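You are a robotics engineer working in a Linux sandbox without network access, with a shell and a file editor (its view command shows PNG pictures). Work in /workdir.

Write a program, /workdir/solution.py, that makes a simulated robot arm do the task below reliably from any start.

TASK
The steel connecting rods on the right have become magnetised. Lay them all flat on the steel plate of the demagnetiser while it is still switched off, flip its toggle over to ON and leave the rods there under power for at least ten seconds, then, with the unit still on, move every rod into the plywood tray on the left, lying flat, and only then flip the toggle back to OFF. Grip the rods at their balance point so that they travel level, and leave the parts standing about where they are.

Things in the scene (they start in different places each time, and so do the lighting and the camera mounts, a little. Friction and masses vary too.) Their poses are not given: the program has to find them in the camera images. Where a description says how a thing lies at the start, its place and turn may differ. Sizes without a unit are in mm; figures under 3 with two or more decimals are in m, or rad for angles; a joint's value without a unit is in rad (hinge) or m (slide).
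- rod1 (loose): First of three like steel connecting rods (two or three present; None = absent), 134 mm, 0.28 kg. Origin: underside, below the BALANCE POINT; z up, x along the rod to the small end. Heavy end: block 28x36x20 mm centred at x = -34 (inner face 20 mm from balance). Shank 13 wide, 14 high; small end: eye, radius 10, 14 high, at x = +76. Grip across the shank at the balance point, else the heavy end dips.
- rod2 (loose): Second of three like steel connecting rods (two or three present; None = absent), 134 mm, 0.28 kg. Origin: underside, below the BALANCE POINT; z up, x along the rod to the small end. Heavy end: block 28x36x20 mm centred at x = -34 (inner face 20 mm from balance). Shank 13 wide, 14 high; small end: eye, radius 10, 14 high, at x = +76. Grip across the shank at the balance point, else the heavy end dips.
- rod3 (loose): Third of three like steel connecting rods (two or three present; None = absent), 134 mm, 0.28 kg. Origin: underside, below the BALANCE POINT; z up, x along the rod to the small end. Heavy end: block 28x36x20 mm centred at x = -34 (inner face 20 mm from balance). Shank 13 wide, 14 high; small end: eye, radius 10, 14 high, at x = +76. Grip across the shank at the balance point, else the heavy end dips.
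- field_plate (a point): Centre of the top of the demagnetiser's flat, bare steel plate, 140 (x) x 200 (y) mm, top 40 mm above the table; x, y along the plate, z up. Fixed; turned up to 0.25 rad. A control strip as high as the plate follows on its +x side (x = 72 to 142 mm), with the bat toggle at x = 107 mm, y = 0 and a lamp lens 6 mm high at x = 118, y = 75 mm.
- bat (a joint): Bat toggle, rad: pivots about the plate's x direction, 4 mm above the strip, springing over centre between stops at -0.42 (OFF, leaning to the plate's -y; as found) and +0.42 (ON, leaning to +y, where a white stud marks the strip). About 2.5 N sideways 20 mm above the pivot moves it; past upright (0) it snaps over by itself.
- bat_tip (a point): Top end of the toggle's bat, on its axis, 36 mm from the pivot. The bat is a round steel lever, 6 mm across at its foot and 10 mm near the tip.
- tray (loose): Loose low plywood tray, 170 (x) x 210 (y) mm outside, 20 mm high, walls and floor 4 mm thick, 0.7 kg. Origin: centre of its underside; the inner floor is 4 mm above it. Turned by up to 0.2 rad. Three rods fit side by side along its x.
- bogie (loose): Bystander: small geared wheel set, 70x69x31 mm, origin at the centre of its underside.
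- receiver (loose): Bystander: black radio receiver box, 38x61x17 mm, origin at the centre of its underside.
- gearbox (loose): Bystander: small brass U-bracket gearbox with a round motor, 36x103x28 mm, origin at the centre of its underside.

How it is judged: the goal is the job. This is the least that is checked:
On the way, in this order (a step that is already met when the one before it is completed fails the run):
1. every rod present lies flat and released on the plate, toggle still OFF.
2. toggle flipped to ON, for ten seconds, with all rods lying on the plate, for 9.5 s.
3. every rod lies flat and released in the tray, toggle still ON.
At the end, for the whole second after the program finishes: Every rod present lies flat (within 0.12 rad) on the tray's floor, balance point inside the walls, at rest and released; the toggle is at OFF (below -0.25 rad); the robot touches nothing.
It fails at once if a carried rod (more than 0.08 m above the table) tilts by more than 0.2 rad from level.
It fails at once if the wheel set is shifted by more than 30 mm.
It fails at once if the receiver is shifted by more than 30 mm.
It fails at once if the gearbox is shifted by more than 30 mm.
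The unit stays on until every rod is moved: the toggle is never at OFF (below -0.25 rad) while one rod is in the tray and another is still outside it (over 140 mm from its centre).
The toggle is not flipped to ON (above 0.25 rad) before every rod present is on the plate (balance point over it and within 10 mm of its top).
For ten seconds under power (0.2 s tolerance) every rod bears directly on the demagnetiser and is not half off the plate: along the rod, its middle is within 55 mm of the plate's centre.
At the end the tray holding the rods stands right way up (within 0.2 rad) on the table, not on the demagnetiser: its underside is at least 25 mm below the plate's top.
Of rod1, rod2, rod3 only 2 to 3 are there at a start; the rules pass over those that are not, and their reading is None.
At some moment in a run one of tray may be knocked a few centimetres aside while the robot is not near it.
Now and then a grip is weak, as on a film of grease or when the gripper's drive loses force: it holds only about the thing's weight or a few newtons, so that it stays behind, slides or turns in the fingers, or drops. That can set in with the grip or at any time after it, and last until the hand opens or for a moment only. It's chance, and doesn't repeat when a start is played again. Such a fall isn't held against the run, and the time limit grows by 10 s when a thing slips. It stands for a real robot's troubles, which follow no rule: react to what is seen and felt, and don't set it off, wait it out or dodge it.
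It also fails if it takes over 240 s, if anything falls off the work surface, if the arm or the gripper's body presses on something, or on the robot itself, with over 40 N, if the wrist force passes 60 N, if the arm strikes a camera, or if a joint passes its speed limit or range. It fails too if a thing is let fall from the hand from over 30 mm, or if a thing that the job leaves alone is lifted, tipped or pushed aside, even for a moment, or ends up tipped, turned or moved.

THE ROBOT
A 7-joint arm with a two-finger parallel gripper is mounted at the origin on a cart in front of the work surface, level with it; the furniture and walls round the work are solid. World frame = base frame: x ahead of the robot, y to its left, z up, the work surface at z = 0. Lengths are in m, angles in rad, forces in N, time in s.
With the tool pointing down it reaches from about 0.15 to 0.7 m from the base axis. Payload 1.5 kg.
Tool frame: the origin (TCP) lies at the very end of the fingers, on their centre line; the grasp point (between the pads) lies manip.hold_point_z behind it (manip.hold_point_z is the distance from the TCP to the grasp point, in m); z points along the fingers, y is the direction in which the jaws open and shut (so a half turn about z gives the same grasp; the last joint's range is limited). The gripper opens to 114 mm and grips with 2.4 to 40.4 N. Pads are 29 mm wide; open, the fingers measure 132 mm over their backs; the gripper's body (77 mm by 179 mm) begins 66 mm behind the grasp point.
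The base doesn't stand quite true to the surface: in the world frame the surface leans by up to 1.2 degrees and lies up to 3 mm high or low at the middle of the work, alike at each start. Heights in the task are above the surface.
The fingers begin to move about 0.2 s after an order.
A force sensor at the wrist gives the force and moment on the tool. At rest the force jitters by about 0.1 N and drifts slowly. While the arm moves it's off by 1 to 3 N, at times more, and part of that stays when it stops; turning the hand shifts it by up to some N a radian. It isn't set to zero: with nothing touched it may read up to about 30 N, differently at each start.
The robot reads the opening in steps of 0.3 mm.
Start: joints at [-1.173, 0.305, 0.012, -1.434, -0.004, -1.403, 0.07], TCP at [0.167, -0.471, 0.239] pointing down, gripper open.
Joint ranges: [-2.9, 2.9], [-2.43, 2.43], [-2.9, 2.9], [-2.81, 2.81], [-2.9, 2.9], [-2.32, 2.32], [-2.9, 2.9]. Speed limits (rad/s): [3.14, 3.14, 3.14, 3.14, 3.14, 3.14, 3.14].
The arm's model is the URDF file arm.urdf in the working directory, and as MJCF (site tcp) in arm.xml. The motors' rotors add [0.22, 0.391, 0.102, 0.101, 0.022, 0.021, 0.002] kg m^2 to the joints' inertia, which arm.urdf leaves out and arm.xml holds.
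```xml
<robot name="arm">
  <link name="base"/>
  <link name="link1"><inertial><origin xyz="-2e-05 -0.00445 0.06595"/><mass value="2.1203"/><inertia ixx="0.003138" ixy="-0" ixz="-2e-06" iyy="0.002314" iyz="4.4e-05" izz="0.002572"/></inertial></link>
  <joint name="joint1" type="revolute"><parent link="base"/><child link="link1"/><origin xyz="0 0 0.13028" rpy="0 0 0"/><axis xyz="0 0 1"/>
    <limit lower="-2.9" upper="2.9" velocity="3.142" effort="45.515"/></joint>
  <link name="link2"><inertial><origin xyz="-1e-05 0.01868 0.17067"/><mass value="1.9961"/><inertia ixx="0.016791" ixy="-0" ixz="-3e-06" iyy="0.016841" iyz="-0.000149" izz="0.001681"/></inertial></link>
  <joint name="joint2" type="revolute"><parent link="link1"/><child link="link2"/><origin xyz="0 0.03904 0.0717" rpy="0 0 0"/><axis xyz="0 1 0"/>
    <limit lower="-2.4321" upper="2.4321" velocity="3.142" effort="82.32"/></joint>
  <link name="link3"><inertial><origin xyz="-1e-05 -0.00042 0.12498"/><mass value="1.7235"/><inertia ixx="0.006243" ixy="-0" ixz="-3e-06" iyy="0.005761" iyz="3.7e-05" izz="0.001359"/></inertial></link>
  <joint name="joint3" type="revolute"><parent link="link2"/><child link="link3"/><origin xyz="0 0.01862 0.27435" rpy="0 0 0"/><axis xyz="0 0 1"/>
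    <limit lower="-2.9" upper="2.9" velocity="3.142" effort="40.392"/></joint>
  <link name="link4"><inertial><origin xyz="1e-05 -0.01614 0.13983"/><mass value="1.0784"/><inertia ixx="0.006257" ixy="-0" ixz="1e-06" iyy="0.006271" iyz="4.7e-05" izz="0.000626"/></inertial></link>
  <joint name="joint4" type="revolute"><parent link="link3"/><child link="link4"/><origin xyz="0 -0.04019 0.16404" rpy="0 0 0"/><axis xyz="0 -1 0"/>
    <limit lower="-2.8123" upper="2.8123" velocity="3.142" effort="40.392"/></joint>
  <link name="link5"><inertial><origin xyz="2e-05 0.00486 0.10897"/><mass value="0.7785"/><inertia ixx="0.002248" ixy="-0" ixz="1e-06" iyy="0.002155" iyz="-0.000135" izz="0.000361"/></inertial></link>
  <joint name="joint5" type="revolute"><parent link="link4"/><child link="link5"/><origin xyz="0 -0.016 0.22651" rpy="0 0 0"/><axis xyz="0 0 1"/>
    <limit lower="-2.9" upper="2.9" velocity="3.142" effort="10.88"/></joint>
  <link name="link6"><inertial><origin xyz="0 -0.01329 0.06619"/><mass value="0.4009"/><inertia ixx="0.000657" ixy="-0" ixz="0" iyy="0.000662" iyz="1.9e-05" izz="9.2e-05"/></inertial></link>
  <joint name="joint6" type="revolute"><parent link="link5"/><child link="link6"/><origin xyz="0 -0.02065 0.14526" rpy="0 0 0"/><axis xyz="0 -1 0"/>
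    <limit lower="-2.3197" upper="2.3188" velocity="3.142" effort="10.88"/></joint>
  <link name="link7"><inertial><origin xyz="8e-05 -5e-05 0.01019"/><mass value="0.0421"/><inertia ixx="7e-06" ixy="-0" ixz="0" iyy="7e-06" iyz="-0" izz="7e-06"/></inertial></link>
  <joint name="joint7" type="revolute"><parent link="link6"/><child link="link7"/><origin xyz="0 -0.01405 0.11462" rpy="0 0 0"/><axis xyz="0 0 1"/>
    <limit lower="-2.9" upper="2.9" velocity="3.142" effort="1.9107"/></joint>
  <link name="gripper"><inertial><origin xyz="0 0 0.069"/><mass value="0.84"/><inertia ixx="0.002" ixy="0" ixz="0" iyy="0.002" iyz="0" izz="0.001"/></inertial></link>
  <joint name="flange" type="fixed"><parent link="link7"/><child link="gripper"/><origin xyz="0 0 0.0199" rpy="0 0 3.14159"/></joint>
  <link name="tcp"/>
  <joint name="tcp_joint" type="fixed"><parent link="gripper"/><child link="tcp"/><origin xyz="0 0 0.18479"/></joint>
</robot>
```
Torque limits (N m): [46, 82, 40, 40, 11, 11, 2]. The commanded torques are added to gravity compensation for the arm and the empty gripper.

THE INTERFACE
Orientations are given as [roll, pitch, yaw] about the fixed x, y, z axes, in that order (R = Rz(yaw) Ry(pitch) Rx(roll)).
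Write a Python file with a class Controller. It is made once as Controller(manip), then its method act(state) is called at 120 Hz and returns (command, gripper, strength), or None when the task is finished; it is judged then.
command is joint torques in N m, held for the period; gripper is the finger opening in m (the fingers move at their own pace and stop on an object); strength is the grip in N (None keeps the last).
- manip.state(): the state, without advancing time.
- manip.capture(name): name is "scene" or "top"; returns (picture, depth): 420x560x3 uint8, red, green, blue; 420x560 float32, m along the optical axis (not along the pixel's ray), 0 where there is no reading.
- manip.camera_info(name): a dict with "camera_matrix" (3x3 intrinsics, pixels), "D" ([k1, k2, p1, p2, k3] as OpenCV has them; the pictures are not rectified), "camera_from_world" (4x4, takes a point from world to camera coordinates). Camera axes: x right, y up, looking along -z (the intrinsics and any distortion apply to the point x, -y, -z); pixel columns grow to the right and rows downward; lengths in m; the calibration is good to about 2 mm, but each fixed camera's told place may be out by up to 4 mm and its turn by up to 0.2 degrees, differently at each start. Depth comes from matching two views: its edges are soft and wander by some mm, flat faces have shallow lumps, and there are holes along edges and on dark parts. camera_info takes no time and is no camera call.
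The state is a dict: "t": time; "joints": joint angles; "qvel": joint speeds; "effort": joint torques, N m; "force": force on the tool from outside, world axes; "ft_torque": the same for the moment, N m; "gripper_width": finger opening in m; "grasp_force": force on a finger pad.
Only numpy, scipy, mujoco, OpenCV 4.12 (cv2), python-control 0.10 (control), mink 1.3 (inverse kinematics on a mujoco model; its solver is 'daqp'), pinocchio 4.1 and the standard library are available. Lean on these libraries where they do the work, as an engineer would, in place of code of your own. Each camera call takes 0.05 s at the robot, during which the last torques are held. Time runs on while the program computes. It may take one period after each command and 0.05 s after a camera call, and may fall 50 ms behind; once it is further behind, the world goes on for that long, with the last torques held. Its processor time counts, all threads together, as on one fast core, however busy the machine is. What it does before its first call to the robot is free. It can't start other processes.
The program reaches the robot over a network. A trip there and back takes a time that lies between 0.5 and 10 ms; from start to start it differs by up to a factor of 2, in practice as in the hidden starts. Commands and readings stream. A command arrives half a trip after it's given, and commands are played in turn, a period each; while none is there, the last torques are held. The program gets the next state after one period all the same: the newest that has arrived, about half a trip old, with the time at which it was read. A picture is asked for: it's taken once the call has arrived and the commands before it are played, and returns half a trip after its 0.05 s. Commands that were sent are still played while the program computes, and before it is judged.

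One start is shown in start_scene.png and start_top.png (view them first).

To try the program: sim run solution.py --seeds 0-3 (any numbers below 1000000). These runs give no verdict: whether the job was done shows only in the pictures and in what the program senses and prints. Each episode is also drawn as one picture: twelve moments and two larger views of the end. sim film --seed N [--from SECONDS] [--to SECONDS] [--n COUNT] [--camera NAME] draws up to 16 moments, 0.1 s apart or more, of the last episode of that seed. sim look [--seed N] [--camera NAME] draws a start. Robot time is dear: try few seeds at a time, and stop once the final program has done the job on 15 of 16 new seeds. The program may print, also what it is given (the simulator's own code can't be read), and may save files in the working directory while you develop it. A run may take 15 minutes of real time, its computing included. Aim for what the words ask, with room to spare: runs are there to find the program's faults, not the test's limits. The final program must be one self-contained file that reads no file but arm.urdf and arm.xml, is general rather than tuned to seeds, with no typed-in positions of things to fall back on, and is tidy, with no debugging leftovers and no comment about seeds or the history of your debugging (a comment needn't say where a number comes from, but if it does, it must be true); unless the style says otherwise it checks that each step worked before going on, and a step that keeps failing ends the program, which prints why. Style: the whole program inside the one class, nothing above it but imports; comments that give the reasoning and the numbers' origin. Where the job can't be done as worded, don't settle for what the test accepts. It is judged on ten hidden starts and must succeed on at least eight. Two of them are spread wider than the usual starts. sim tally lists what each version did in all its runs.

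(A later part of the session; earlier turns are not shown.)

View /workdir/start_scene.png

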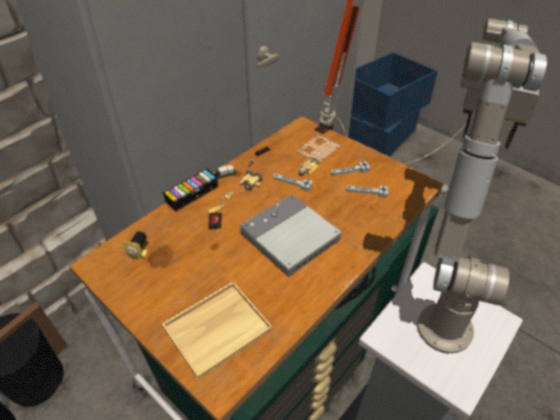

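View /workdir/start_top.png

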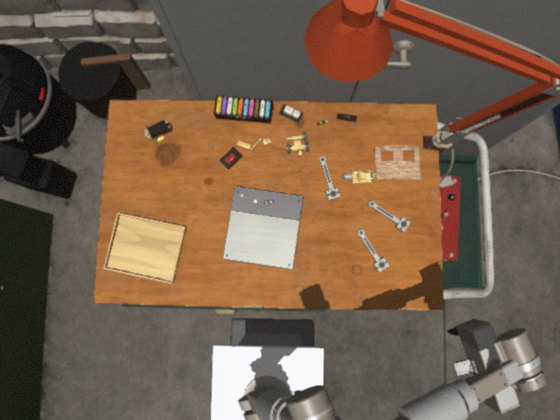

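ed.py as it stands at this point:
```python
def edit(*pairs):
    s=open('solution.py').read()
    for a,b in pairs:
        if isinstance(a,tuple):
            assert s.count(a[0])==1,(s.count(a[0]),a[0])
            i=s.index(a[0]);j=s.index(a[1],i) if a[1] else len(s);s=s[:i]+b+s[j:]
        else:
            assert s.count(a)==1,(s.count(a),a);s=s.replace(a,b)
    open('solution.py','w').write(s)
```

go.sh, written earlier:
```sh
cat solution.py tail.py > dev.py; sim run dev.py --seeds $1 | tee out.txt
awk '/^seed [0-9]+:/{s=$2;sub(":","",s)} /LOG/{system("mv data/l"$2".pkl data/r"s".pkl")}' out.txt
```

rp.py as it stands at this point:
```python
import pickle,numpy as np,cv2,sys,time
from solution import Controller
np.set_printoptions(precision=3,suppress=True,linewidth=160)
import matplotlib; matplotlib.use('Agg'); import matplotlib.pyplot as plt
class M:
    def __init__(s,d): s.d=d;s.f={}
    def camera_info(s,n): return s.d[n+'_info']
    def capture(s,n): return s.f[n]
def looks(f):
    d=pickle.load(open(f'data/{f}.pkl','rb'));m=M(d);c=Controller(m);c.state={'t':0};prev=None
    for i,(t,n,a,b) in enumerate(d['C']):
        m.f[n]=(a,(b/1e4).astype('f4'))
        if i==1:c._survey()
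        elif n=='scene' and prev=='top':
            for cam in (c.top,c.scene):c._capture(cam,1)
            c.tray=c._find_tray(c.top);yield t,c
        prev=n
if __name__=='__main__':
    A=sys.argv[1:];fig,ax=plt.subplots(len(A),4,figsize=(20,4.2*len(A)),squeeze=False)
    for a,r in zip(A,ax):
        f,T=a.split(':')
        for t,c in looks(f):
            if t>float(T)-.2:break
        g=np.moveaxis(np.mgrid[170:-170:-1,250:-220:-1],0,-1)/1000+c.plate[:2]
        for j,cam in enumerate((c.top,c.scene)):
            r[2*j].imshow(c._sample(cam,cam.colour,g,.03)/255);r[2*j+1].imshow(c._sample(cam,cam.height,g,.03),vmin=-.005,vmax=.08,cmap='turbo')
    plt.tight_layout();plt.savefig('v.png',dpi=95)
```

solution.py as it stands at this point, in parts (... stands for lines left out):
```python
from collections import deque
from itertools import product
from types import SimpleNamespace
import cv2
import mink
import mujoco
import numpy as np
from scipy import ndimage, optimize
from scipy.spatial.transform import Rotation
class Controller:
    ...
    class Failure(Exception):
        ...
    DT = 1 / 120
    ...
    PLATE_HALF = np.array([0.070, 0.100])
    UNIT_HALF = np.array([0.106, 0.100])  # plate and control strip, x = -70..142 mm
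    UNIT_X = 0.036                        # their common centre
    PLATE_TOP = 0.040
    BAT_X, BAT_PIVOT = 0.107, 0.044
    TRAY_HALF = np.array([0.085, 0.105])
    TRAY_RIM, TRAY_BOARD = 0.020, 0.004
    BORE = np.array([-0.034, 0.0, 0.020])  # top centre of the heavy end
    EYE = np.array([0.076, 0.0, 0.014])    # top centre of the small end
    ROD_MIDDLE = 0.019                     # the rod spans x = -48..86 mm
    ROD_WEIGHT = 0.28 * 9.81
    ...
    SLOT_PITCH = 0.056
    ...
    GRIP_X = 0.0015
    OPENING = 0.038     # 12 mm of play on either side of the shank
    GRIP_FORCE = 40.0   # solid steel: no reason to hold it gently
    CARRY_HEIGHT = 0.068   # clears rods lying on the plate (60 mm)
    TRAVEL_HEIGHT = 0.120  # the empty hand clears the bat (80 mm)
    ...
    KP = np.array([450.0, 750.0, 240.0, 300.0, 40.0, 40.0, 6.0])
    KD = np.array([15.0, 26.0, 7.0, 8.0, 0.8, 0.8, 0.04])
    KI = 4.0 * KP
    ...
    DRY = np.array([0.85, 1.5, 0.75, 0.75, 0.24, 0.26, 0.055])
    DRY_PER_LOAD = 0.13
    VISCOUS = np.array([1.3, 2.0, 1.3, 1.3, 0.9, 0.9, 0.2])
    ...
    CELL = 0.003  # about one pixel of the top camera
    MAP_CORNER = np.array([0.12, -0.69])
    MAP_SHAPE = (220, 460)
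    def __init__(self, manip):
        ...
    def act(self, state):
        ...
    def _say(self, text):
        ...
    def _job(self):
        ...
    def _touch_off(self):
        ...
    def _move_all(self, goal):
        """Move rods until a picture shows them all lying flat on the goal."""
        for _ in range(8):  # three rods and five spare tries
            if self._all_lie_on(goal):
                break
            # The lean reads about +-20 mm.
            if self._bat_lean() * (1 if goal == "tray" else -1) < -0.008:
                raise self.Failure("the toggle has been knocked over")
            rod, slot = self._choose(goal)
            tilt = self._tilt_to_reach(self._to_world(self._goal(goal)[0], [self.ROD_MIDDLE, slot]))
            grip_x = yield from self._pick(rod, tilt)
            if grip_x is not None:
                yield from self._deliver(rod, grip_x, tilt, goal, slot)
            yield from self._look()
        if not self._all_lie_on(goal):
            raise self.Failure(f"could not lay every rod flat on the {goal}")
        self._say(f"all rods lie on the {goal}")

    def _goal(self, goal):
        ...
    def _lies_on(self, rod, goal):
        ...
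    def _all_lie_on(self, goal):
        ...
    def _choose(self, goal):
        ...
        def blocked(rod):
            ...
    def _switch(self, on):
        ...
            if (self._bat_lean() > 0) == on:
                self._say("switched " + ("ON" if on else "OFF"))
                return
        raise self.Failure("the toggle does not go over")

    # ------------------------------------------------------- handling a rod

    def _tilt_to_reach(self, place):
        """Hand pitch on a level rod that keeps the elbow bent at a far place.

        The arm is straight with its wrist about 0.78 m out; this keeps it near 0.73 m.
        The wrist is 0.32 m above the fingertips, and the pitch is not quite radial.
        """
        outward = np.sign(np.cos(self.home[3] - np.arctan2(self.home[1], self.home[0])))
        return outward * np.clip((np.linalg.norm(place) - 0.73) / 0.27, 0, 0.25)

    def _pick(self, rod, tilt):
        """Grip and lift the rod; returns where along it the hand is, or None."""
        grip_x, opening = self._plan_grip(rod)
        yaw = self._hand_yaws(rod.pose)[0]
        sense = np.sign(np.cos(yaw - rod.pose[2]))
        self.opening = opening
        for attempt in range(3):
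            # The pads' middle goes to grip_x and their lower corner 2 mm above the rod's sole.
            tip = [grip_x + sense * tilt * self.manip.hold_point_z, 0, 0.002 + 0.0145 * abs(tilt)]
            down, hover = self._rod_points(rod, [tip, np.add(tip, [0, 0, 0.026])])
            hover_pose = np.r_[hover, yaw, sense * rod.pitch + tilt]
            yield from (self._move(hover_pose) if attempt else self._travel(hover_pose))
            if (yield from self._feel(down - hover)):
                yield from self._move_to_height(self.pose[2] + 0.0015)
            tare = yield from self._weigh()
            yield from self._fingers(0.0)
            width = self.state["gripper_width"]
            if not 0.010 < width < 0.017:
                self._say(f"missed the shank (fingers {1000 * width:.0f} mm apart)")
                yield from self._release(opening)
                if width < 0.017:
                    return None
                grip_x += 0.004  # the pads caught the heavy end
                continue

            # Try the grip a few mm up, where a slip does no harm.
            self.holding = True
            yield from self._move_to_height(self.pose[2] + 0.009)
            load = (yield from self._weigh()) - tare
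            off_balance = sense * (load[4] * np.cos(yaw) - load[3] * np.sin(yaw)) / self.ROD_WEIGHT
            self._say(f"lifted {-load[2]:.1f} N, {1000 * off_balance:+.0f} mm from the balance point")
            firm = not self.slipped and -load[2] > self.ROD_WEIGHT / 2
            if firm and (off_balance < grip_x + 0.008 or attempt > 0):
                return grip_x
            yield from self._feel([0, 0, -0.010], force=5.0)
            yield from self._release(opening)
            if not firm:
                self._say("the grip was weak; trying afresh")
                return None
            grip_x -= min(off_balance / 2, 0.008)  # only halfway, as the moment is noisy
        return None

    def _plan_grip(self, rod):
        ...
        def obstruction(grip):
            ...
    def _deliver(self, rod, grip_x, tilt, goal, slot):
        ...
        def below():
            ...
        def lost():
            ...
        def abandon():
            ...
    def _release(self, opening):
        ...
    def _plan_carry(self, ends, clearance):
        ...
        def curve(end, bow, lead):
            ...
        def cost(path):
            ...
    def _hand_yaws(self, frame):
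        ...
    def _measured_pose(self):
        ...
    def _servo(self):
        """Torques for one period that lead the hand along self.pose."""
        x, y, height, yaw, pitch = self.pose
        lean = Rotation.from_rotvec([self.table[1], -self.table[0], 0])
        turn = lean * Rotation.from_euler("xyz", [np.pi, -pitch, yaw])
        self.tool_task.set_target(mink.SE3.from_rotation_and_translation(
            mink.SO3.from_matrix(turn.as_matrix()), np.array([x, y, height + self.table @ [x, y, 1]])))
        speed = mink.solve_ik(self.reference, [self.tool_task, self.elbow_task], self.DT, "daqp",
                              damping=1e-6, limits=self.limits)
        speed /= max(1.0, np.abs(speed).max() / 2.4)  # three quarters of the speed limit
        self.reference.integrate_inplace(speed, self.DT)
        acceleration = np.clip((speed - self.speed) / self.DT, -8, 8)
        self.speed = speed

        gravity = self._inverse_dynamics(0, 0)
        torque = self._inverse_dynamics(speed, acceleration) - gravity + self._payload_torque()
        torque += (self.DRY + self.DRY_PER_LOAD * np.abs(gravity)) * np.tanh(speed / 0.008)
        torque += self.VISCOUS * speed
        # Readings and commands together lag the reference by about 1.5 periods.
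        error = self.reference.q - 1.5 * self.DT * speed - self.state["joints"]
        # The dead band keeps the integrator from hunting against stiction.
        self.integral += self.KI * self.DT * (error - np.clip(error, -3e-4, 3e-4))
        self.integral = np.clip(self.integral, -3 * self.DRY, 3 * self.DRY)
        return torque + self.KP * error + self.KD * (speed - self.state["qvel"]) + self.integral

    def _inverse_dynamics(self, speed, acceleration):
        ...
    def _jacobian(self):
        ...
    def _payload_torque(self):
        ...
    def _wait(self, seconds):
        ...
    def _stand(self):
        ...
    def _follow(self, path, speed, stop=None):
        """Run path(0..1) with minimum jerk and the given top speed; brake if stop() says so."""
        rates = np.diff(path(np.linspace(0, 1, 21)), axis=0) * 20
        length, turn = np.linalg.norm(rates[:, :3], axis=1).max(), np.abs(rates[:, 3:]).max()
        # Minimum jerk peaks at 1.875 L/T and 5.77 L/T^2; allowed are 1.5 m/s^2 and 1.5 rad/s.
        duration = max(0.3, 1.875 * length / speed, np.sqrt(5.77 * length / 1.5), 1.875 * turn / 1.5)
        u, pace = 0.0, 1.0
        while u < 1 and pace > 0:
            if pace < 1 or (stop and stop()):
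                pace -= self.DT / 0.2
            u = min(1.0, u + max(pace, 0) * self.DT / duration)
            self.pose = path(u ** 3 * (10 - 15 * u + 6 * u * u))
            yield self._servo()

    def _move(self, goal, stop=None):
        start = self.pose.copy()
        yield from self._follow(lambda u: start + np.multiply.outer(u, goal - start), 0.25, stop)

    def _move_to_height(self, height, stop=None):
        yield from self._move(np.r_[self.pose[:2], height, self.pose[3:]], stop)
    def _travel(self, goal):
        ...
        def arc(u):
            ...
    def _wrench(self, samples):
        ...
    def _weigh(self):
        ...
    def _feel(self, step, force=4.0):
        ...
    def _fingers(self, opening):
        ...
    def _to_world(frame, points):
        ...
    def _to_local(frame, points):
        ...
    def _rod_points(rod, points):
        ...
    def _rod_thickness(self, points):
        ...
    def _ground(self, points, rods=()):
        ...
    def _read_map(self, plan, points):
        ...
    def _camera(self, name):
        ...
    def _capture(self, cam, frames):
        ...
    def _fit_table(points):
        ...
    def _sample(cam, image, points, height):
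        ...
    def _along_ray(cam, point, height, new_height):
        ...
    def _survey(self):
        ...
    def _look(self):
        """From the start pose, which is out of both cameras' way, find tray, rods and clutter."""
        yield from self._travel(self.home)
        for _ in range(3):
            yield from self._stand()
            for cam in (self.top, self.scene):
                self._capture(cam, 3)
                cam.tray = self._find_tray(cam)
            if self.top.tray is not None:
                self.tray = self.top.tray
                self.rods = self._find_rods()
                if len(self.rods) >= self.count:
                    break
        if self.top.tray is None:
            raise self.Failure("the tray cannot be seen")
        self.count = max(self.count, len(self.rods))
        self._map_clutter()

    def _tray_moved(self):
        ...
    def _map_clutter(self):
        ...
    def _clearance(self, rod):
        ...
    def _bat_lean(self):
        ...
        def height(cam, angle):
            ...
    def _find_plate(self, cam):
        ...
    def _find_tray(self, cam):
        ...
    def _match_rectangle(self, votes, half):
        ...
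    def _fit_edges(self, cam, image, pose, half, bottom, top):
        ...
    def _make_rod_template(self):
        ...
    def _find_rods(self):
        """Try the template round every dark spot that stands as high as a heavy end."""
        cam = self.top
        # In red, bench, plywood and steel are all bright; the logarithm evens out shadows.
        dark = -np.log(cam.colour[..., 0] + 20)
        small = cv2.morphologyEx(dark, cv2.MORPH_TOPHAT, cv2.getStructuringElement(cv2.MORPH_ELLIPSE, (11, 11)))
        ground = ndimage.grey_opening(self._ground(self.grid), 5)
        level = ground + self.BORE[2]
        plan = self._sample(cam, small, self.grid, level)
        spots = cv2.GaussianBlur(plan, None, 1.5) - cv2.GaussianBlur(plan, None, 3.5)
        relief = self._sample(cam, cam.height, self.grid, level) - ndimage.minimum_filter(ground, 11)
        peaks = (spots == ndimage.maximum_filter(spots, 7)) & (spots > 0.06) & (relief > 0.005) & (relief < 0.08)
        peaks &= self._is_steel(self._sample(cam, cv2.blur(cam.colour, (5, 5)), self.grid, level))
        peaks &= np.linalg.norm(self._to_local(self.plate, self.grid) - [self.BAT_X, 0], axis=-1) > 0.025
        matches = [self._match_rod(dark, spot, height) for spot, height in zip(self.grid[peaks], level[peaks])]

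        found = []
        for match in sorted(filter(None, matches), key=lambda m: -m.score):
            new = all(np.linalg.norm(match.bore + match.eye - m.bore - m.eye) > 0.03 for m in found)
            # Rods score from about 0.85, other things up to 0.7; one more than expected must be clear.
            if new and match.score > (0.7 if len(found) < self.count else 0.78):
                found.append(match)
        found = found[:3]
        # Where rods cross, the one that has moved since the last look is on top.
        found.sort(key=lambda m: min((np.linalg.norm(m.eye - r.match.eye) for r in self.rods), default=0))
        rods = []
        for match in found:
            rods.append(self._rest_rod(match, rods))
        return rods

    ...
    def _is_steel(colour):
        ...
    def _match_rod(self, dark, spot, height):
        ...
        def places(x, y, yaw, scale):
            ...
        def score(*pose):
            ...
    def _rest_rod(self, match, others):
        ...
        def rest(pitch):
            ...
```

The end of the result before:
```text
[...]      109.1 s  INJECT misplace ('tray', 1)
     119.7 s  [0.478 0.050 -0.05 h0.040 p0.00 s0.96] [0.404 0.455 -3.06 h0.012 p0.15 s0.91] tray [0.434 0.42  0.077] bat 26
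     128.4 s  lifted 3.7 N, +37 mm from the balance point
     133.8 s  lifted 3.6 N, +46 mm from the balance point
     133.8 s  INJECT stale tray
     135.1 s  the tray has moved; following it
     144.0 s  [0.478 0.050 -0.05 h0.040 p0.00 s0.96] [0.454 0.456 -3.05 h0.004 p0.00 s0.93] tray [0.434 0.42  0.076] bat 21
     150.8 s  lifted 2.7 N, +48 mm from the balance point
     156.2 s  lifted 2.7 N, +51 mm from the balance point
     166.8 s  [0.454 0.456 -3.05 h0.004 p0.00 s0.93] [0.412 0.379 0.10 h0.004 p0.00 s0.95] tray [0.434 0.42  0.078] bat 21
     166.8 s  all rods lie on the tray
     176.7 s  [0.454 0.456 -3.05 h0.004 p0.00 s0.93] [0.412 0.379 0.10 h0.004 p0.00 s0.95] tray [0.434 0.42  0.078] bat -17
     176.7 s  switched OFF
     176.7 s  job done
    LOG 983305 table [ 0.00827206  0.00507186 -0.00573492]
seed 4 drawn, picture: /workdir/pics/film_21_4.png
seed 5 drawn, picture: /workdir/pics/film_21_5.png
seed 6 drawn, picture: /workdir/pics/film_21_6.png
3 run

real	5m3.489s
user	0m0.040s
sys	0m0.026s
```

```bash
cd /workdir; for s in 4 5 6; do cp data/r$s.pkl data/j$s.pkl; done; cat > sp.py <<'E'
from rp import *
for f in sys.argv[1:]:
    L=pickle.load(open(f'data/{f}.pkl','rb'))['L'];v=np.abs(np.diff(L[:,27:34],axis=0)/np.maximum(np.diff(L[:,0]),.008)[:,None]);r=np.abs(np.diff(L[:,20:27],axis=0))*120
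    print(f,v.max(0).round(2),L[v.argmax(0),0].round(1),r.max(0).round(2))
E
python sp.py j5 j4 j6 i7 r0 r2
python - <<'E'
from rp import *
L=pickle.load(open('data/j5.pkl','rb'))['L'];v=np.abs(np.diff(L[:,27:34],axis=0));T=L[v.max(1).argmax(),0]
L=L[abs(L[:,0]-T)<2.5];fig,ax=plt.subplots(5,1,figsize=(16,11));t=L[:,0]
ax[0].plot(t[1:],np.diff(L[:,27:34],axis=0)*120);ax[1].plot(t[1:],np.diff(L[:,20:27],axis=0)*120);ax[2].plot(t,L[:,[3,8,17]]);ax[3].plot(t,L[:,14:17]);ax[4].plot(t[1:],np.diff(t));plt.savefig('p.png',dpi=80)
E
```

View /workdir/p.png

```text
j5 [1.41 0.6  0.41 1.76 2.74 2.54 3.28] [23.4 35.1 35.1 35.1 34.8 35.1 34.8] [1.35 0.58 0.   1.63 2.3  2.4  2.4 ]
j4 [1.23 0.72 0.21 0.88 0.47 0.77 1.03] [104.3 110.1  34.7 110.6 110.2  22.8   7.2] [1.19 0.65 0.   0.85 0.39 0.74 0.95]
j6 [1.25 0.6  0.22 0.97 0.56 0.84 1.55] [145.8 134.   48.1 134.6  86.6  29.5   7.5] [1.22 0.57 0.   0.95 0.49 0.75 1.54]
i7 [1.23 0.44 0.25 0.76 0.48 0.76 2.11] [  3.    7.4  46.3 109.6  85.8  33.    7.4] [1.2  0.43 0.   0.77 0.01 0.66 2.11]
r0 [1.22 0.64 0.23 0.64 0.6  0.71 1.82] [85.2 34.9 19.9 91.1 52.6  5.9  6.7] [1.19 0.64 0.   0.63 0.01 0.65 1.81]
r2 [1.22 0.55 0.22 1.   0.51 0.65 1.9 ] [86.3 76.3 53.5 76.3 53.5 17.5 28.8] [1.19 0.54 0.   1.01 0.01 0.76 1.46]
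```

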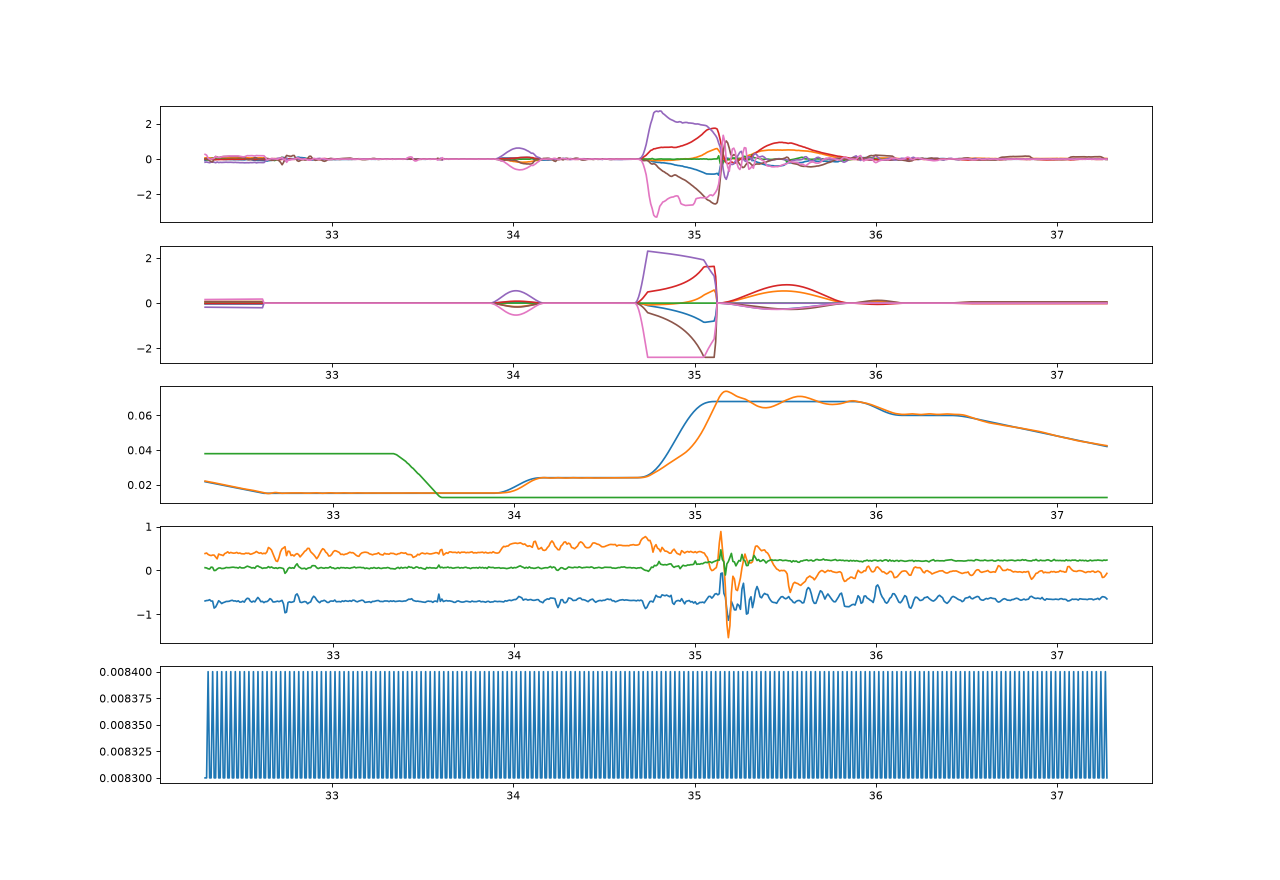

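```bash
cd /workdir; python - <<'E'
from ed import edit
edit(
(("            tilt = self._tilt_to_reach(","            grip_x = yield"),"            tilt = self._plan_tilt(rod, self._to_world(self._goal(goal)[0], [self.ROD_MIDDLE, slot]))\n"),
(("    def _tilt_to_reach","    def _pick("),'''    def _plan_tilt(self, rod, place):
        """Pitch of the hand against the rod: none, unless the arm's reach calls for it.

        The wrist is 0.32 m above the fingertips, so pitching them outward draws it in.
        The elbow is straight with the wrist about 0.78 m out; this keeps it near 0.73 m.
        Close to the base, too much outward pitch would line up joints 5 and 7.
        """
        near, far = np.linalg.norm(rod.pose[:2]), np.linalg.norm(place)
        bearing = np.arctan2(rod.pose[1], rod.pose[0])
        slope = rod.pitch * np.sign(np.cos(rod.pose[2] - bearing))
        pitch = slope + np.clip((max(near, far) - 0.73) / 0.27, 0, 0.25)
        pitch = np.clip(pitch, np.clip((near - 0.73) / 0.32, -0.5, 0), np.clip(1.2 * (near - 0.18), 0, 0.5))
        return (pitch - slope) * np.sign(np.cos(self._hand_yaws(rod.pose)[0] - bearing))

'''),
(("            off_balance = sense","            firm ="),'''            off_balance = sense * (load[4] * np.cos(yaw) - load[3] * np.sin(yaw)) / self.ROD_WEIGHT
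            # The moment tells the balance only while the hand hangs straight below the sensor.
            balanced = off_balance < grip_x + 0.008 or abs(self.pose[4]) > 0.01
'''),
("if firm and (off_balance < grip_x + 0.008 or attempt > 0):","if firm and (balanced or attempt > 0):"),
(("        length, turn = np.linalg","    def _move(self"),'''        length = np.linalg.norm(rates[:, :3], axis=1).max()
        yaw, pitch = np.abs(rates[:, 3:]).max(axis=0)
        # Minimum jerk peaks at 1.875 L/T and 5.77 L/T^2. Allowed are 1.5 m/s^2, 1.4 rad/s
        # of yaw and 0.4 rad/s of pitch, which swings the whole forearm.
        duration = max(0.3, np.sqrt(5.77 * length / 1.5), 1.875 * max(length / speed, yaw / 1.4, pitch / 0.4))
        u, pace, governor = 0.0, 1.0, 1.0
        while u < 1 and pace > 0:
            if pace < 1 or (stop and stop()):
                pace -= self.DT / 0.2
            # Slow down wherever a joint passes half its speed limit.
            governor = min(1.0, governor * (0.97 if np.abs(self.speed).max() > 1.57 else 1.01))
            u = min(1.0, u + governor * max(pace, 0) * self.DT / duration)
            self.pose = path(u ** 3 * (10 - 15 * u + 6 * u * u))
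            yield self._servo()

'''),
("/ 2.4)  # three quarters of the speed limit","/ 1.9)  # 60 % of the speed limit"),
("                self.rods = self._find_rods()\n                if len(self.rods) >= self.count:","                rods = self._find_rods()\n                if len(rods) >= self.count:"),
("        self.count = max(self.count, len(self.rods))","        self.rods, self.count = rods, max(self.count, len(rods))"),
("            new = all(np.linalg.norm(match.bore + match.eye - m.bore - m.eye) > 0.03 for m in found)\n",
'''            # The same rod may also match end for end.
            new = all(np.linalg.norm(match.bore - a) + np.linalg.norm(match.eye - b) > 0.04
                      for m in found for a, b in ((m.bore, m.eye), (m.eye, m.bore)))
'''),
)
s=open('tail.py').read()
s+='''    def _weigh(s):
        w=yield from super()._weigh()
        if s.holding:
            l=w-s.tw;y=s.pose[3];s._say(f"lifted {-l[2]:.1f} N, |{abs(l[4]*np.cos(y)-l[3]*np.sin(y))/2.75e-3:.0f}| mm pitch {s.pose[4]:.2f}")
        s.tw=w;return w
'''
open('tail.py','w').write(s)
E
cat > chk.py <<'E'
from rp import *
for f in sys.argv[1:]:
    out=[];worst=0
    for t,c in looks(f):
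        S=[];o=Controller._match_rod
        c._match_rod=lambda *a:(lambda m:(S.append(m.score if m else 0),m)[1])(o(c,*a))
        c.rods=c._find_rods();c.count=max(c.count,len(c.rods));out.append(len(c.rods))
        worst=max([worst]+[x for x in S if x not in [r.match.score for r in c.rods]])
        if f=='j6' and 60<t<66:print([(r.pose,r.height) for r in c.rods])
    print(f,''.join(map(str,out)),'best rejected',round(worst,2))
E
python chk.py j4 j5 j6 i4 i5 i6 i7 r0 r1 r2 r3
python - <<'E'
from rp import *
t,c=next(looks('j5'));q=np.array([-1.173,0.305,0.012,-1.434,-0.004,-1.403,0.07]);c.state=dict(joints=q,qvel=q*0,t=0)
c.reference.update(q);c.elbow_task.set_target(q);c.home=c._measured_pose();c.pose=c.home.copy();print(c.home)
for r in (.22,.26,.3,.39,.5,.6,.73,.79):
  for p in (np.clip(1.2*(r-.18),0,.5 if r<.75 else .23),np.clip((r-.73)/.32,-.5,0) if r<.75 else .22):
    m=0
    for _ in c._travel(np.array([r,0,.01,0,p])):m=max(m,abs(c.speed).max())
    print(r,round(p,2),c.reference.q,round(m,2));list(c._travel(c.home))
E
```

```text
j4 22222222222 best rejected 0.62
j5 222222222222 best rejected 0.63
[(array([0.518, 0.121, 3.084]), np.float64(0.04)), (array([0.496, 0.094, 1.034]), np.float64(0.04917223559322838))]
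[(array([0.494, 0.091, 1.024]), np.float64(0.04)), (array([0.516, 0.119, 3.082]), np.float64(0.054))]
[(array([0.494, 0.091, 1.024]), np.float64(0.04)), (array([0.516, 0.119, 3.083]), np.float64(0.054))]
j6 22222222222222 best rejected 0.68
i4 2111111 best rejected 0.55
i5 22222222222 best rejected 0.58
i6 222111 best rejected 0.56
i7 222222222111111 best rejected 0.52
r0 3333333333 best rejected 0.57
r1 22222222 best rejected 0.56
r2 3333333333 best rejected 0.59
r3 22222222 best rejected 0.63
[ 0.167 -0.471  0.242 -1.231 -0.   ]
0.22 0.05 [ 0.145 -0.004  0.012 -2.575 -0.007 -0.516  0.163] 1.15
0.22 -0.5 [ 0.076  0.403  0.012 -2.175  0.047 -1.057  0.053] 1.0
0.26 0.1 [ 0.128  0.054  0.012 -2.52  -0.022 -0.466  0.16 ] 1.17
0.26 -0.5 [ 0.068  0.462  0.012 -2.062  0.041 -1.11   0.051] 1.0
0.3 0.14 [ 0.115  0.11   0.012 -2.463 -0.038 -0.419  0.16 ] 1.18
0.3 -0.5 [ 0.061  0.522  0.012 -1.946  0.036 -1.167  0.05 ] 0.99
0.39 0.25 [ 0.092  0.232  0.012 -2.332 -0.077 -0.322  0.174] 1.2
0.39 -0.5 [ 0.051  0.664  0.012 -1.664  0.027 -1.308  0.047] 0.98
0.5 0.38 [ 0.073  0.377  0.012 -2.162 -0.148 -0.216  0.223] 1.2
0.5 -0.5 [ 0.042  0.863  0.012 -1.256  0.02  -1.515  0.045] 0.98
0.6 0.5 [ 0.06   0.512  0.012 -1.991 -0.257 -0.137  0.316] 0.99
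0.6 -0.41 [ 0.039  1.019  0.012 -0.895  0.013 -1.627  0.045] 0.97
0.73 0.5 [ 0.047  0.721  0.012 -1.558 -0.086 -0.358  0.128] 0.79
0.73 0.0 [ 0.039  1.006  0.012 -0.852 -0.006 -1.278  0.047] 0.79
0.79 0.23 [ 0.039  0.978  0.012 -0.934 -0.019 -0.994  0.054] 0.72
0.79 0.22 [ 0.039  0.985  0.012 -0.916 -0.018 -1.015  0.053] 0.72
```

```bash
cd /workdir; python - <<'E'
from ed import edit
edit(("1.2 * (near - 0.18)","0.85 * (near - 0.15)"),
(("        # Where rods cross","        rods = []\n        for match"),'''        # Where rods cross, those that haven't moved keep their order and one that has is on top.
        found.sort(key=lambda m: min((rod.height for rod in self.rods
                                      if np.linalg.norm(m.eye - rod.match.eye) < 0.008), default=np.inf))
'''))
E
bash go.sh 5 inj2.py | grep -v "tray \["; sed -n 1,330p solution.py; awk 'length>112{print FILENAME":"NR": "length}' solution.py
```

```text
seed 5: ran (154.42 s, 3.97 s of it while the program computed)
  peaks (forces smoothed over 0.04 s; joint_speed as a share of its limit): {'wrist_N': 6.06, 'joint_speed': 0.42}
  printed:
       1.1 s  2 rods found
      12.5 s  lifted 2.3 N, |1| mm pitch 0.00
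      12.9 s  INJECT misplace ('plate', 1)
      28.7 s  lifted 2.5 N, |41| mm pitch 0.20
      43.2 s  lifted 3.4 N, |1| mm pitch 0.00
      43.6 s  INJECT misplace ('plate', 3)
      59.9 s  lifted 6.6 N, |42| mm pitch 0.21
      68.1 s  all rods lie on the plate
      77.6 s  switched ON
      95.7 s  lifted 2.5 N, |2| mm pitch 0.00
      96.0 s  INJECT misplace ('tray', 1)
     114.0 s  lifted 2.2 N, |28| mm pitch -0.15
     114.0 s  INJECT stale tray
     115.5 s  the tray has moved; following it
     131.7 s  lifted 3.2 N, |3| mm pitch 0.00
     142.3 s  all rods lie on the tray
     152.3 s  switched OFF
     152.3 s  job done
    LOG 542154 table [ 0.00602089  0.00487239 -0.00459724]
seed 5 drawn, picture: /workdir/pics/film_22_5.png
1 run
from collections import deque
from itertools import product
from types import SimpleNamespace

import cv2
import mink
import mujoco
import numpy as np
from scipy import ndimage, optimize
from scipy.spatial.transform import Rotation


class Controller:
    """Demagnetises the connecting rods: plate, ON, wait, tray, OFF.

    The job is a generator that yields one command per period. It runs as
    look - move one rod - look, so each step is checked by the next picture and
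    a rod that slipped is simply found and fetched again.

    Places are (x, y, height above the table). A hand pose is that plus yaw
    and pitch of the tool's x axis, which lies along a gripped rod.
    """

    class Failure(Exception):
        """A step that keeps failing; ends the program."""

    DT = 1 / 120

    # Sizes from the task description, m.
    PLATE_HALF = np.array([0.070, 0.100])
    UNIT_HALF = np.array([0.106, 0.100])  # plate and control strip, x = -70..142 mm
    UNIT_X = 0.036                        # their common centre
    PLATE_TOP = 0.040
    BAT_X, BAT_PIVOT = 0.107, 0.044
    TRAY_HALF = np.array([0.085, 0.105])
    TRAY_RIM, TRAY_BOARD = 0.020, 0.004
    BORE = np.array([-0.034, 0.0, 0.020])  # top centre of the heavy end
    EYE = np.array([0.076, 0.0, 0.014])    # top centre of the small end
    ROD_MIDDLE = 0.019                     # the rod spans x = -48..86 mm
    ROD_WEIGHT = 0.28 * 9.81

    # Rods lie along x of plate and tray. This pitch leaves 20 mm between heavy
    # ends and over 25 mm to the plate's edges and the tray's walls.
    SLOT_PITCH = 0.056
    # The pads end 5.5 mm short of the heavy end; aiming 1.5 mm further from it
    # leaves more room for camera error and costs only 0.004 N m of balance.
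    GRIP_X = 0.0015
    OPENING = 0.038     # 12 mm of play on either side of the shank
    GRIP_FORCE = 40.0   # solid steel: no reason to hold it gently
    CARRY_HEIGHT = 0.068   # clears rods lying on the plate (60 mm)
    TRAVEL_HEIGHT = 0.120  # the empty hand clears the bat (80 mm)

    # Joint servo. Damping is limited by the network delay acting on the bare
    # rotors inside the gears' backlash.
    KP = np.array([450.0, 750.0, 240.0, 300.0, 40.0, 40.0, 6.0])
    KD = np.array([15.0, 26.0, 7.0, 8.0, 0.8, 0.8, 0.04])
    KI = 4.0 * KP
    # Joint friction, read off torque-speed plots of test moves. The extra
    # friction of joints 2 and 4 is put down to their gravity load.
    DRY = np.array([0.85, 1.5, 0.75, 0.75, 0.24, 0.26, 0.055])
    DRY_PER_LOAD = 0.13
    VISCOUS = np.array([1.3, 2.0, 1.3, 1.3, 0.9, 0.9, 0.2])

    # Plan-view maps cover the arm's reach in front of the base.
    CELL = 0.003  # about one pixel of the top camera
    MAP_CORNER = np.array([0.12, -0.69])
    MAP_SHAPE = (220, 460)

    def __init__(self, manip):
        cv2.setNumThreads(1)
        self.manip = manip
        self.model = mujoco.MjModel.from_xml_path("arm.xml")
        self.data = mujoco.MjData(self.model)
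        self.reference = mink.Configuration(self.model)
        self.tool_task = mink.FrameTask("tcp", "site", 1.0, 0.3)
        # Holding joint 3 uses up the redundancy and keeps the elbow up.
        self.elbow_task = mink.PostureTask(self.model, [0, 0, 0.3, 0, 0, 0, 0])
        self.limits = [mink.ConfigurationLimit(self.model, min_distance_from_limits=0.08)]
        self.grid = self.MAP_CORNER + self.CELL * np.moveaxis(np.indices(self.MAP_SHAPE), 0, -1)
        self._make_rod_template()
        self.top, self.scene = self._camera("top"), self._camera("scene")

        self.state = None
        self.pose = self.home = None
        self.speed = np.zeros(7)
        self.integral = np.zeros(7)
        self.wrenches = deque(maxlen=60)
        self.opening = self.OPENING
        self.holding = self.slipped = False
        self.table = self.plate = self.tray = self.clutter = None
        self.rods = []
        self.count = 2  # at least; raised when a third is seen
        self.job = self._job()

    def act(self, state):
        self.state = state
        self.wrenches.append(np.r_[state["force"], state["ft_torque"]])
        # A sound grip reads its full force steadily; any dip may have let the rod slide.
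        self.slipped = self.holding and (self.slipped or state["grasp_force"] < 0.92 * self.GRIP_FORCE)
        try:
            return next(self.job), self.opening, self.GRIP_FORCE
        except StopIteration:
            self._say("job done")
        except self.Failure as why:
            self._say(f"giving up: {why}")
        return None

    def _say(self, text):
        print(f"{self.state['t']:6.1f} s  {text}")

    # ------------------------------------------------------------------ job

    def _job(self):
        self._survey()
        self.reference.update(self.state["joints"])
        self.elbow_task.set_target(self.state["joints"])
        self.home = self._measured_pose()
        self.pose = self.home.copy()
        yield from self._look()
        self._say(f"{len(self.rods)} rods found")
        yield from self._touch_off()

        yield from self._move_all("plate")
        yield from self._switch(on=True)
        # Counted from when the bat was seen at ON, so the rods get a little more.
        yield from self._wait(10.0)
        yield from self._look()
        yield from self._move_all("tray")
        yield from self._switch(on=False)
        if not self._all_lie_on("tray"):
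            raise self.Failure("a rod no longer lies flat in the tray")

    def _touch_off(self):
        """The cameras give the table's height only to some mm: feel the plate."""
        self.opening = 0.0
        above = np.r_[self.plate[:2], self.PLATE_TOP + 0.02, self._hand_yaws(self.plate)[0], 0]
        yield from self._travel(above)
        if not (yield from self._feel([0, 0, -0.035])):
            raise self.Failure("the plate is not where it was seen")
        error = self._measured_pose()[2] - self.PLATE_TOP
        self.table[2] += error
        self.pose[2] -= error
        yield from self._move_to_height(self.TRAVEL_HEIGHT)

    def _move_all(self, goal):
        """Move rods until a picture shows them all lying flat on the goal."""
        for _ in range(8):  # three rods and five spare tries
            if self._all_lie_on(goal):
                break
            # The lean reads about +-20 mm.
            if self._bat_lean() * (1 if goal == "tray" else -1) < -0.008:
                raise self.Failure("the toggle has been knocked over")
            rod, slot = self._choose(goal)
            tilt = self._plan_tilt(rod, self._to_world(self._goal(goal)[0], [self.ROD_MIDDLE, slot]))
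            grip_x = yield from self._pick(rod, tilt)
            if grip_x is not None:
                yield from self._deliver(rod, grip_x, tilt, goal, slot)
            yield from self._look()
        if not self._all_lie_on(goal):
            raise self.Failure(f"could not lay every rod flat on the {goal}")
        self._say(f"all rods lie on the {goal}")

    def _goal(self, goal):
        """Pose, half size of the usable area and height of plate or tray."""
        if goal == "plate":
            return self.plate, self.PLATE_HALF, self.PLATE_TOP
        return self.tray, self.TRAY_HALF - self.TRAY_BOARD, self.TRAY_BOARD

    def _lies_on(self, rod, goal):
        """Flat at the goal's height and within it. Rod and plate are nearly the same length,
        so an end may jut out by 12 mm; in the tray both ends must be clear of the walls."""
        frame, half, height = self._goal(goal)
        ends = self._to_local(frame, self._rod_points(rod, [[-0.048, 0, 0], [0.086, 0, 0]]))
        inside = (np.abs(ends) < half + (0.012 if goal == "plate" else -0.002)).all()
        return inside and abs(rod.pitch) < 0.04 and abs(rod.height - height) < 0.003

    def _all_lie_on(self, goal):
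        return sum(self._lies_on(rod, goal) for rod in self.rods) == self.count

    def _choose(self, goal):
        """The next rod and its slot (y in the goal's frame).

        Rods travel from right to left, so taking the nearest rod to the
        leftmost free slot avoids carrying one over another. A rod that has
        fallen across the slots is straightened first.
        """
        frame = self._goal(goal)[0]
        slots = self.SLOT_PITCH * (np.array([1, 0, -1]) if self.count == 3 else np.array([0.65, -0.65]))

        def blocked(rod):
            x, y = self._to_local(frame, self._rod_points(rod, self.sole)).T
            return ((np.abs(y - slots[:, None]) < 0.026) & (np.abs(x) < 0.075)).any(axis=1)

        todo = [rod for rod in self.rods if not self._lies_on(rod, goal) or blocked(rod).sum() > 1]
        if not todo:
            raise self.Failure("a rod cannot be found; it may have fallen on its side or back")
        for rod in sorted(todo, key=lambda r: np.linalg.norm(r.pose[:2] - frame[:2])):
            taken = np.any([blocked(other) for other in self.rods if other is not rod], axis=0)
            if not np.all(taken):
                return rod, slots[np.argmin(taken)]
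        raise self.Failure(f"no free place on the {goal}")

    def _switch(self, on):
        """Push the bat over with the back of the shut fingers, then look at how it leans."""
        side = 1 if on else -1
        for attempt in range(3):
            self.opening = 0.0
            # The fingertips pass 22 mm above the pivot. They start 15 mm clear of the
            # leaning bat and go on to above the pivot, unless it is felt to be at its far stop.
            start, end = self._to_world(self.plate, [[self.BAT_X, -side * 0.044],
                                                     [self.BAT_X, side * 0.003 * attempt]])
            yaw = self._hand_yaws(np.r_[start, self.plate[2]])[0]
            yield from self._travel(np.r_[start, self.BAT_PIVOT + 0.022, yaw, 0])
            yield from self._feel(np.r_[end - start, 0], force=8.0 + 2 * attempt)
            yield from self._move(self.pose + np.r_[0.35 * (start - end), 0, 0, 0])
            yield from self._look()
            if (self._bat_lean() > 0) == on:
                self._say("switched " + ("ON" if on else "OFF"))
                return
        raise self.Failure("the toggle does not go over")

    # ------------------------------------------------------- handling a rod

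    def _plan_tilt(self, rod, place):
        """Pitch of the hand against the rod: none, unless the arm's reach calls for it.

        The wrist is 0.32 m above the fingertips, so pitching them outward draws it in.
        The elbow is straight with the wrist about 0.78 m out; this keeps it near 0.73 m.
        Close to the base, too much outward pitch would line up joints 5 and 7.
        """
        near, far = np.linalg.norm(rod.pose[:2]), np.linalg.norm(place)
        bearing = np.arctan2(rod.pose[1], rod.pose[0])
        slope = rod.pitch * np.sign(np.cos(rod.pose[2] - bearing))
        pitch = slope + np.clip((max(near, far) - 0.73) / 0.27, 0, 0.25)
        pitch = np.clip(pitch, np.clip((near - 0.73) / 0.32, -0.5, 0), np.clip(0.85 * (near - 0.15), 0, 0.5))
        return (pitch - slope) * np.sign(np.cos(self._hand_yaws(rod.pose)[0] - bearing))

    def _pick(self, rod, tilt):
        """Grip and lift the rod; returns where along it the hand is, or None."""
        grip_x, opening = self._plan_grip(rod)
        yaw = self._hand_yaws(rod.pose)[0]
        sense = np.sign(np.cos(yaw - rod.pose[2]))
        self.opening = opening
        for attempt in range(3):
            # The pads' middle goes to grip_x and their lower corner 2 mm above the rod's sole.
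            tip = [grip_x + sense * tilt * self.manip.hold_point_z, 0, 0.002 + 0.0145 * abs(tilt)]
            down, hover = self._rod_points(rod, [tip, np.add(tip, [0, 0, 0.026])])
            hover_pose = np.r_[hover, yaw, sense * rod.pitch + tilt]
            yield from (self._move(hover_pose) if attempt else self._travel(hover_pose))
            if (yield from self._feel(down - hover)):
                yield from self._move_to_height(self.pose[2] + 0.0015)
            tare = yield from self._weigh()
            yield from self._fingers(0.0)
            width = self.state["gripper_width"]
            if not 0.010 < width < 0.017:
                self._say(f"missed the shank (fingers {1000 * width:.0f} mm apart)")
                yield from self._release(opening)
                if width < 0.017:
                    return None
                grip_x += 0.004  # the pads caught the heavy end
                continue

            # Try the grip a few mm up, where a slip does no harm.
            self.holding = True
            yield from self._move_to_height(self.pose[2] + 0.009)
            load = (yield from self._weigh()) - tare
            off_balance = sense * (load[4] * np.cos(yaw) - load[3] * np.sin(yaw)) / self.ROD_WEIGHT
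            # The moment tells the balance only while the hand hangs straight below the sensor.
            balanced = off_balance < grip_x + 0.008 or abs(self.pose[4]) > 0.01
            firm = not self.slipped and -load[2] > self.ROD_WEIGHT / 2
            if firm and (balanced or attempt > 0):
                return grip_x
            yield from self._feel([0, 0, -0.010], force=5.0)
            yield from self._release(opening)
            if not firm:
                self._say("the grip was weak; trying afresh")
                return None
            grip_x -= min(off_balance / 2, 0.008)  # only halfway, as the moment is noisy
        return None

    def _plan_grip(self, rod):
        """Place along the shank and opening at which the fingers come down beside it freely."""
        others = [other for other in self.rods if other is not rod]

        def obstruction(grip):
            grip_x, opening = grip
            # The fingers (29 x 9 mm) with a 4 mm margin.
            fingers = self._rod_points(rod, [
                [grip_x + x, side * (opening / 2 + y), 0.005] for x, y, side in
                product(np.linspace(-0.018, 0.018, 9), np.linspace(0, 0.013, 6), (-1, 1))])
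            return np.sum(self._ground(fingers, others) > fingers[:, 2])

        return min(product(self.GRIP_X + np.array([0, 0.005, 0.010]), (self.OPENING, 0.030, 0.023)),
                   key=obstruction)

    def _deliver(self, rod, grip_x, tilt, goal, slot):
        """Carry the gripped rod to its slot, set it down by feel and let go.

        If the grip weakens, the rod may hang askew: it is set down on the first clear,
        level ground instead, and the next look finds it there.
        """
        sense = np.sign(np.cos(self.pose[3] - rod.pose[2]))
        # The rod's outline in the hand, with 15 mm to spare.
        outline = sense * np.array(list(product(np.linspace(-0.063, 0.101, 12) - grip_x, (-0.033, 0, 0.033))))
        others = [other for other in self.rods if other is not rod]

        def below():
            return self._to_world(self.pose[[0, 1, 3]], outline)

        def lost():
            return self.state["gripper_width"] < 0.008

        def abandon():
            if lost() or not self.slipped:
                return lost()
            # Braking takes as much way as 0.1 s at the present speed.
            ahead = below() + 0.1 * self._jacobian()[:2] @ self.speed
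            return np.ptp(self._ground(ahead)) == 0 and self._read_map(clearance, ahead).min() > 0.005

        clearance = self._clearance(rod)
        raised = np.r_[self.pose[:2], max(self.CARRY_HEIGHT, self.pose[2]), self.pose[3], tilt]
        yield from self._move(raised, stop=lambda: self.slipped)
        for _ in range(3):
            if self.slipped:
                break
            frame = self._goal(goal)[0]
            centre = self._to_world(frame, [0, slot])
            yaws = self._hand_yaws(np.r_[centre, frame[2]])[:1 if tilt else 2]
            ends = [np.r_[self._to_world(np.r_[centre, yaw], [sense * (grip_x - self.ROD_MIDDLE), 0]),
                          self.CARRY_HEIGHT, yaw, tilt] for yaw in yaws]
solution.py:778: 113
solution.py:826: 114
solution.py:828: 123
```

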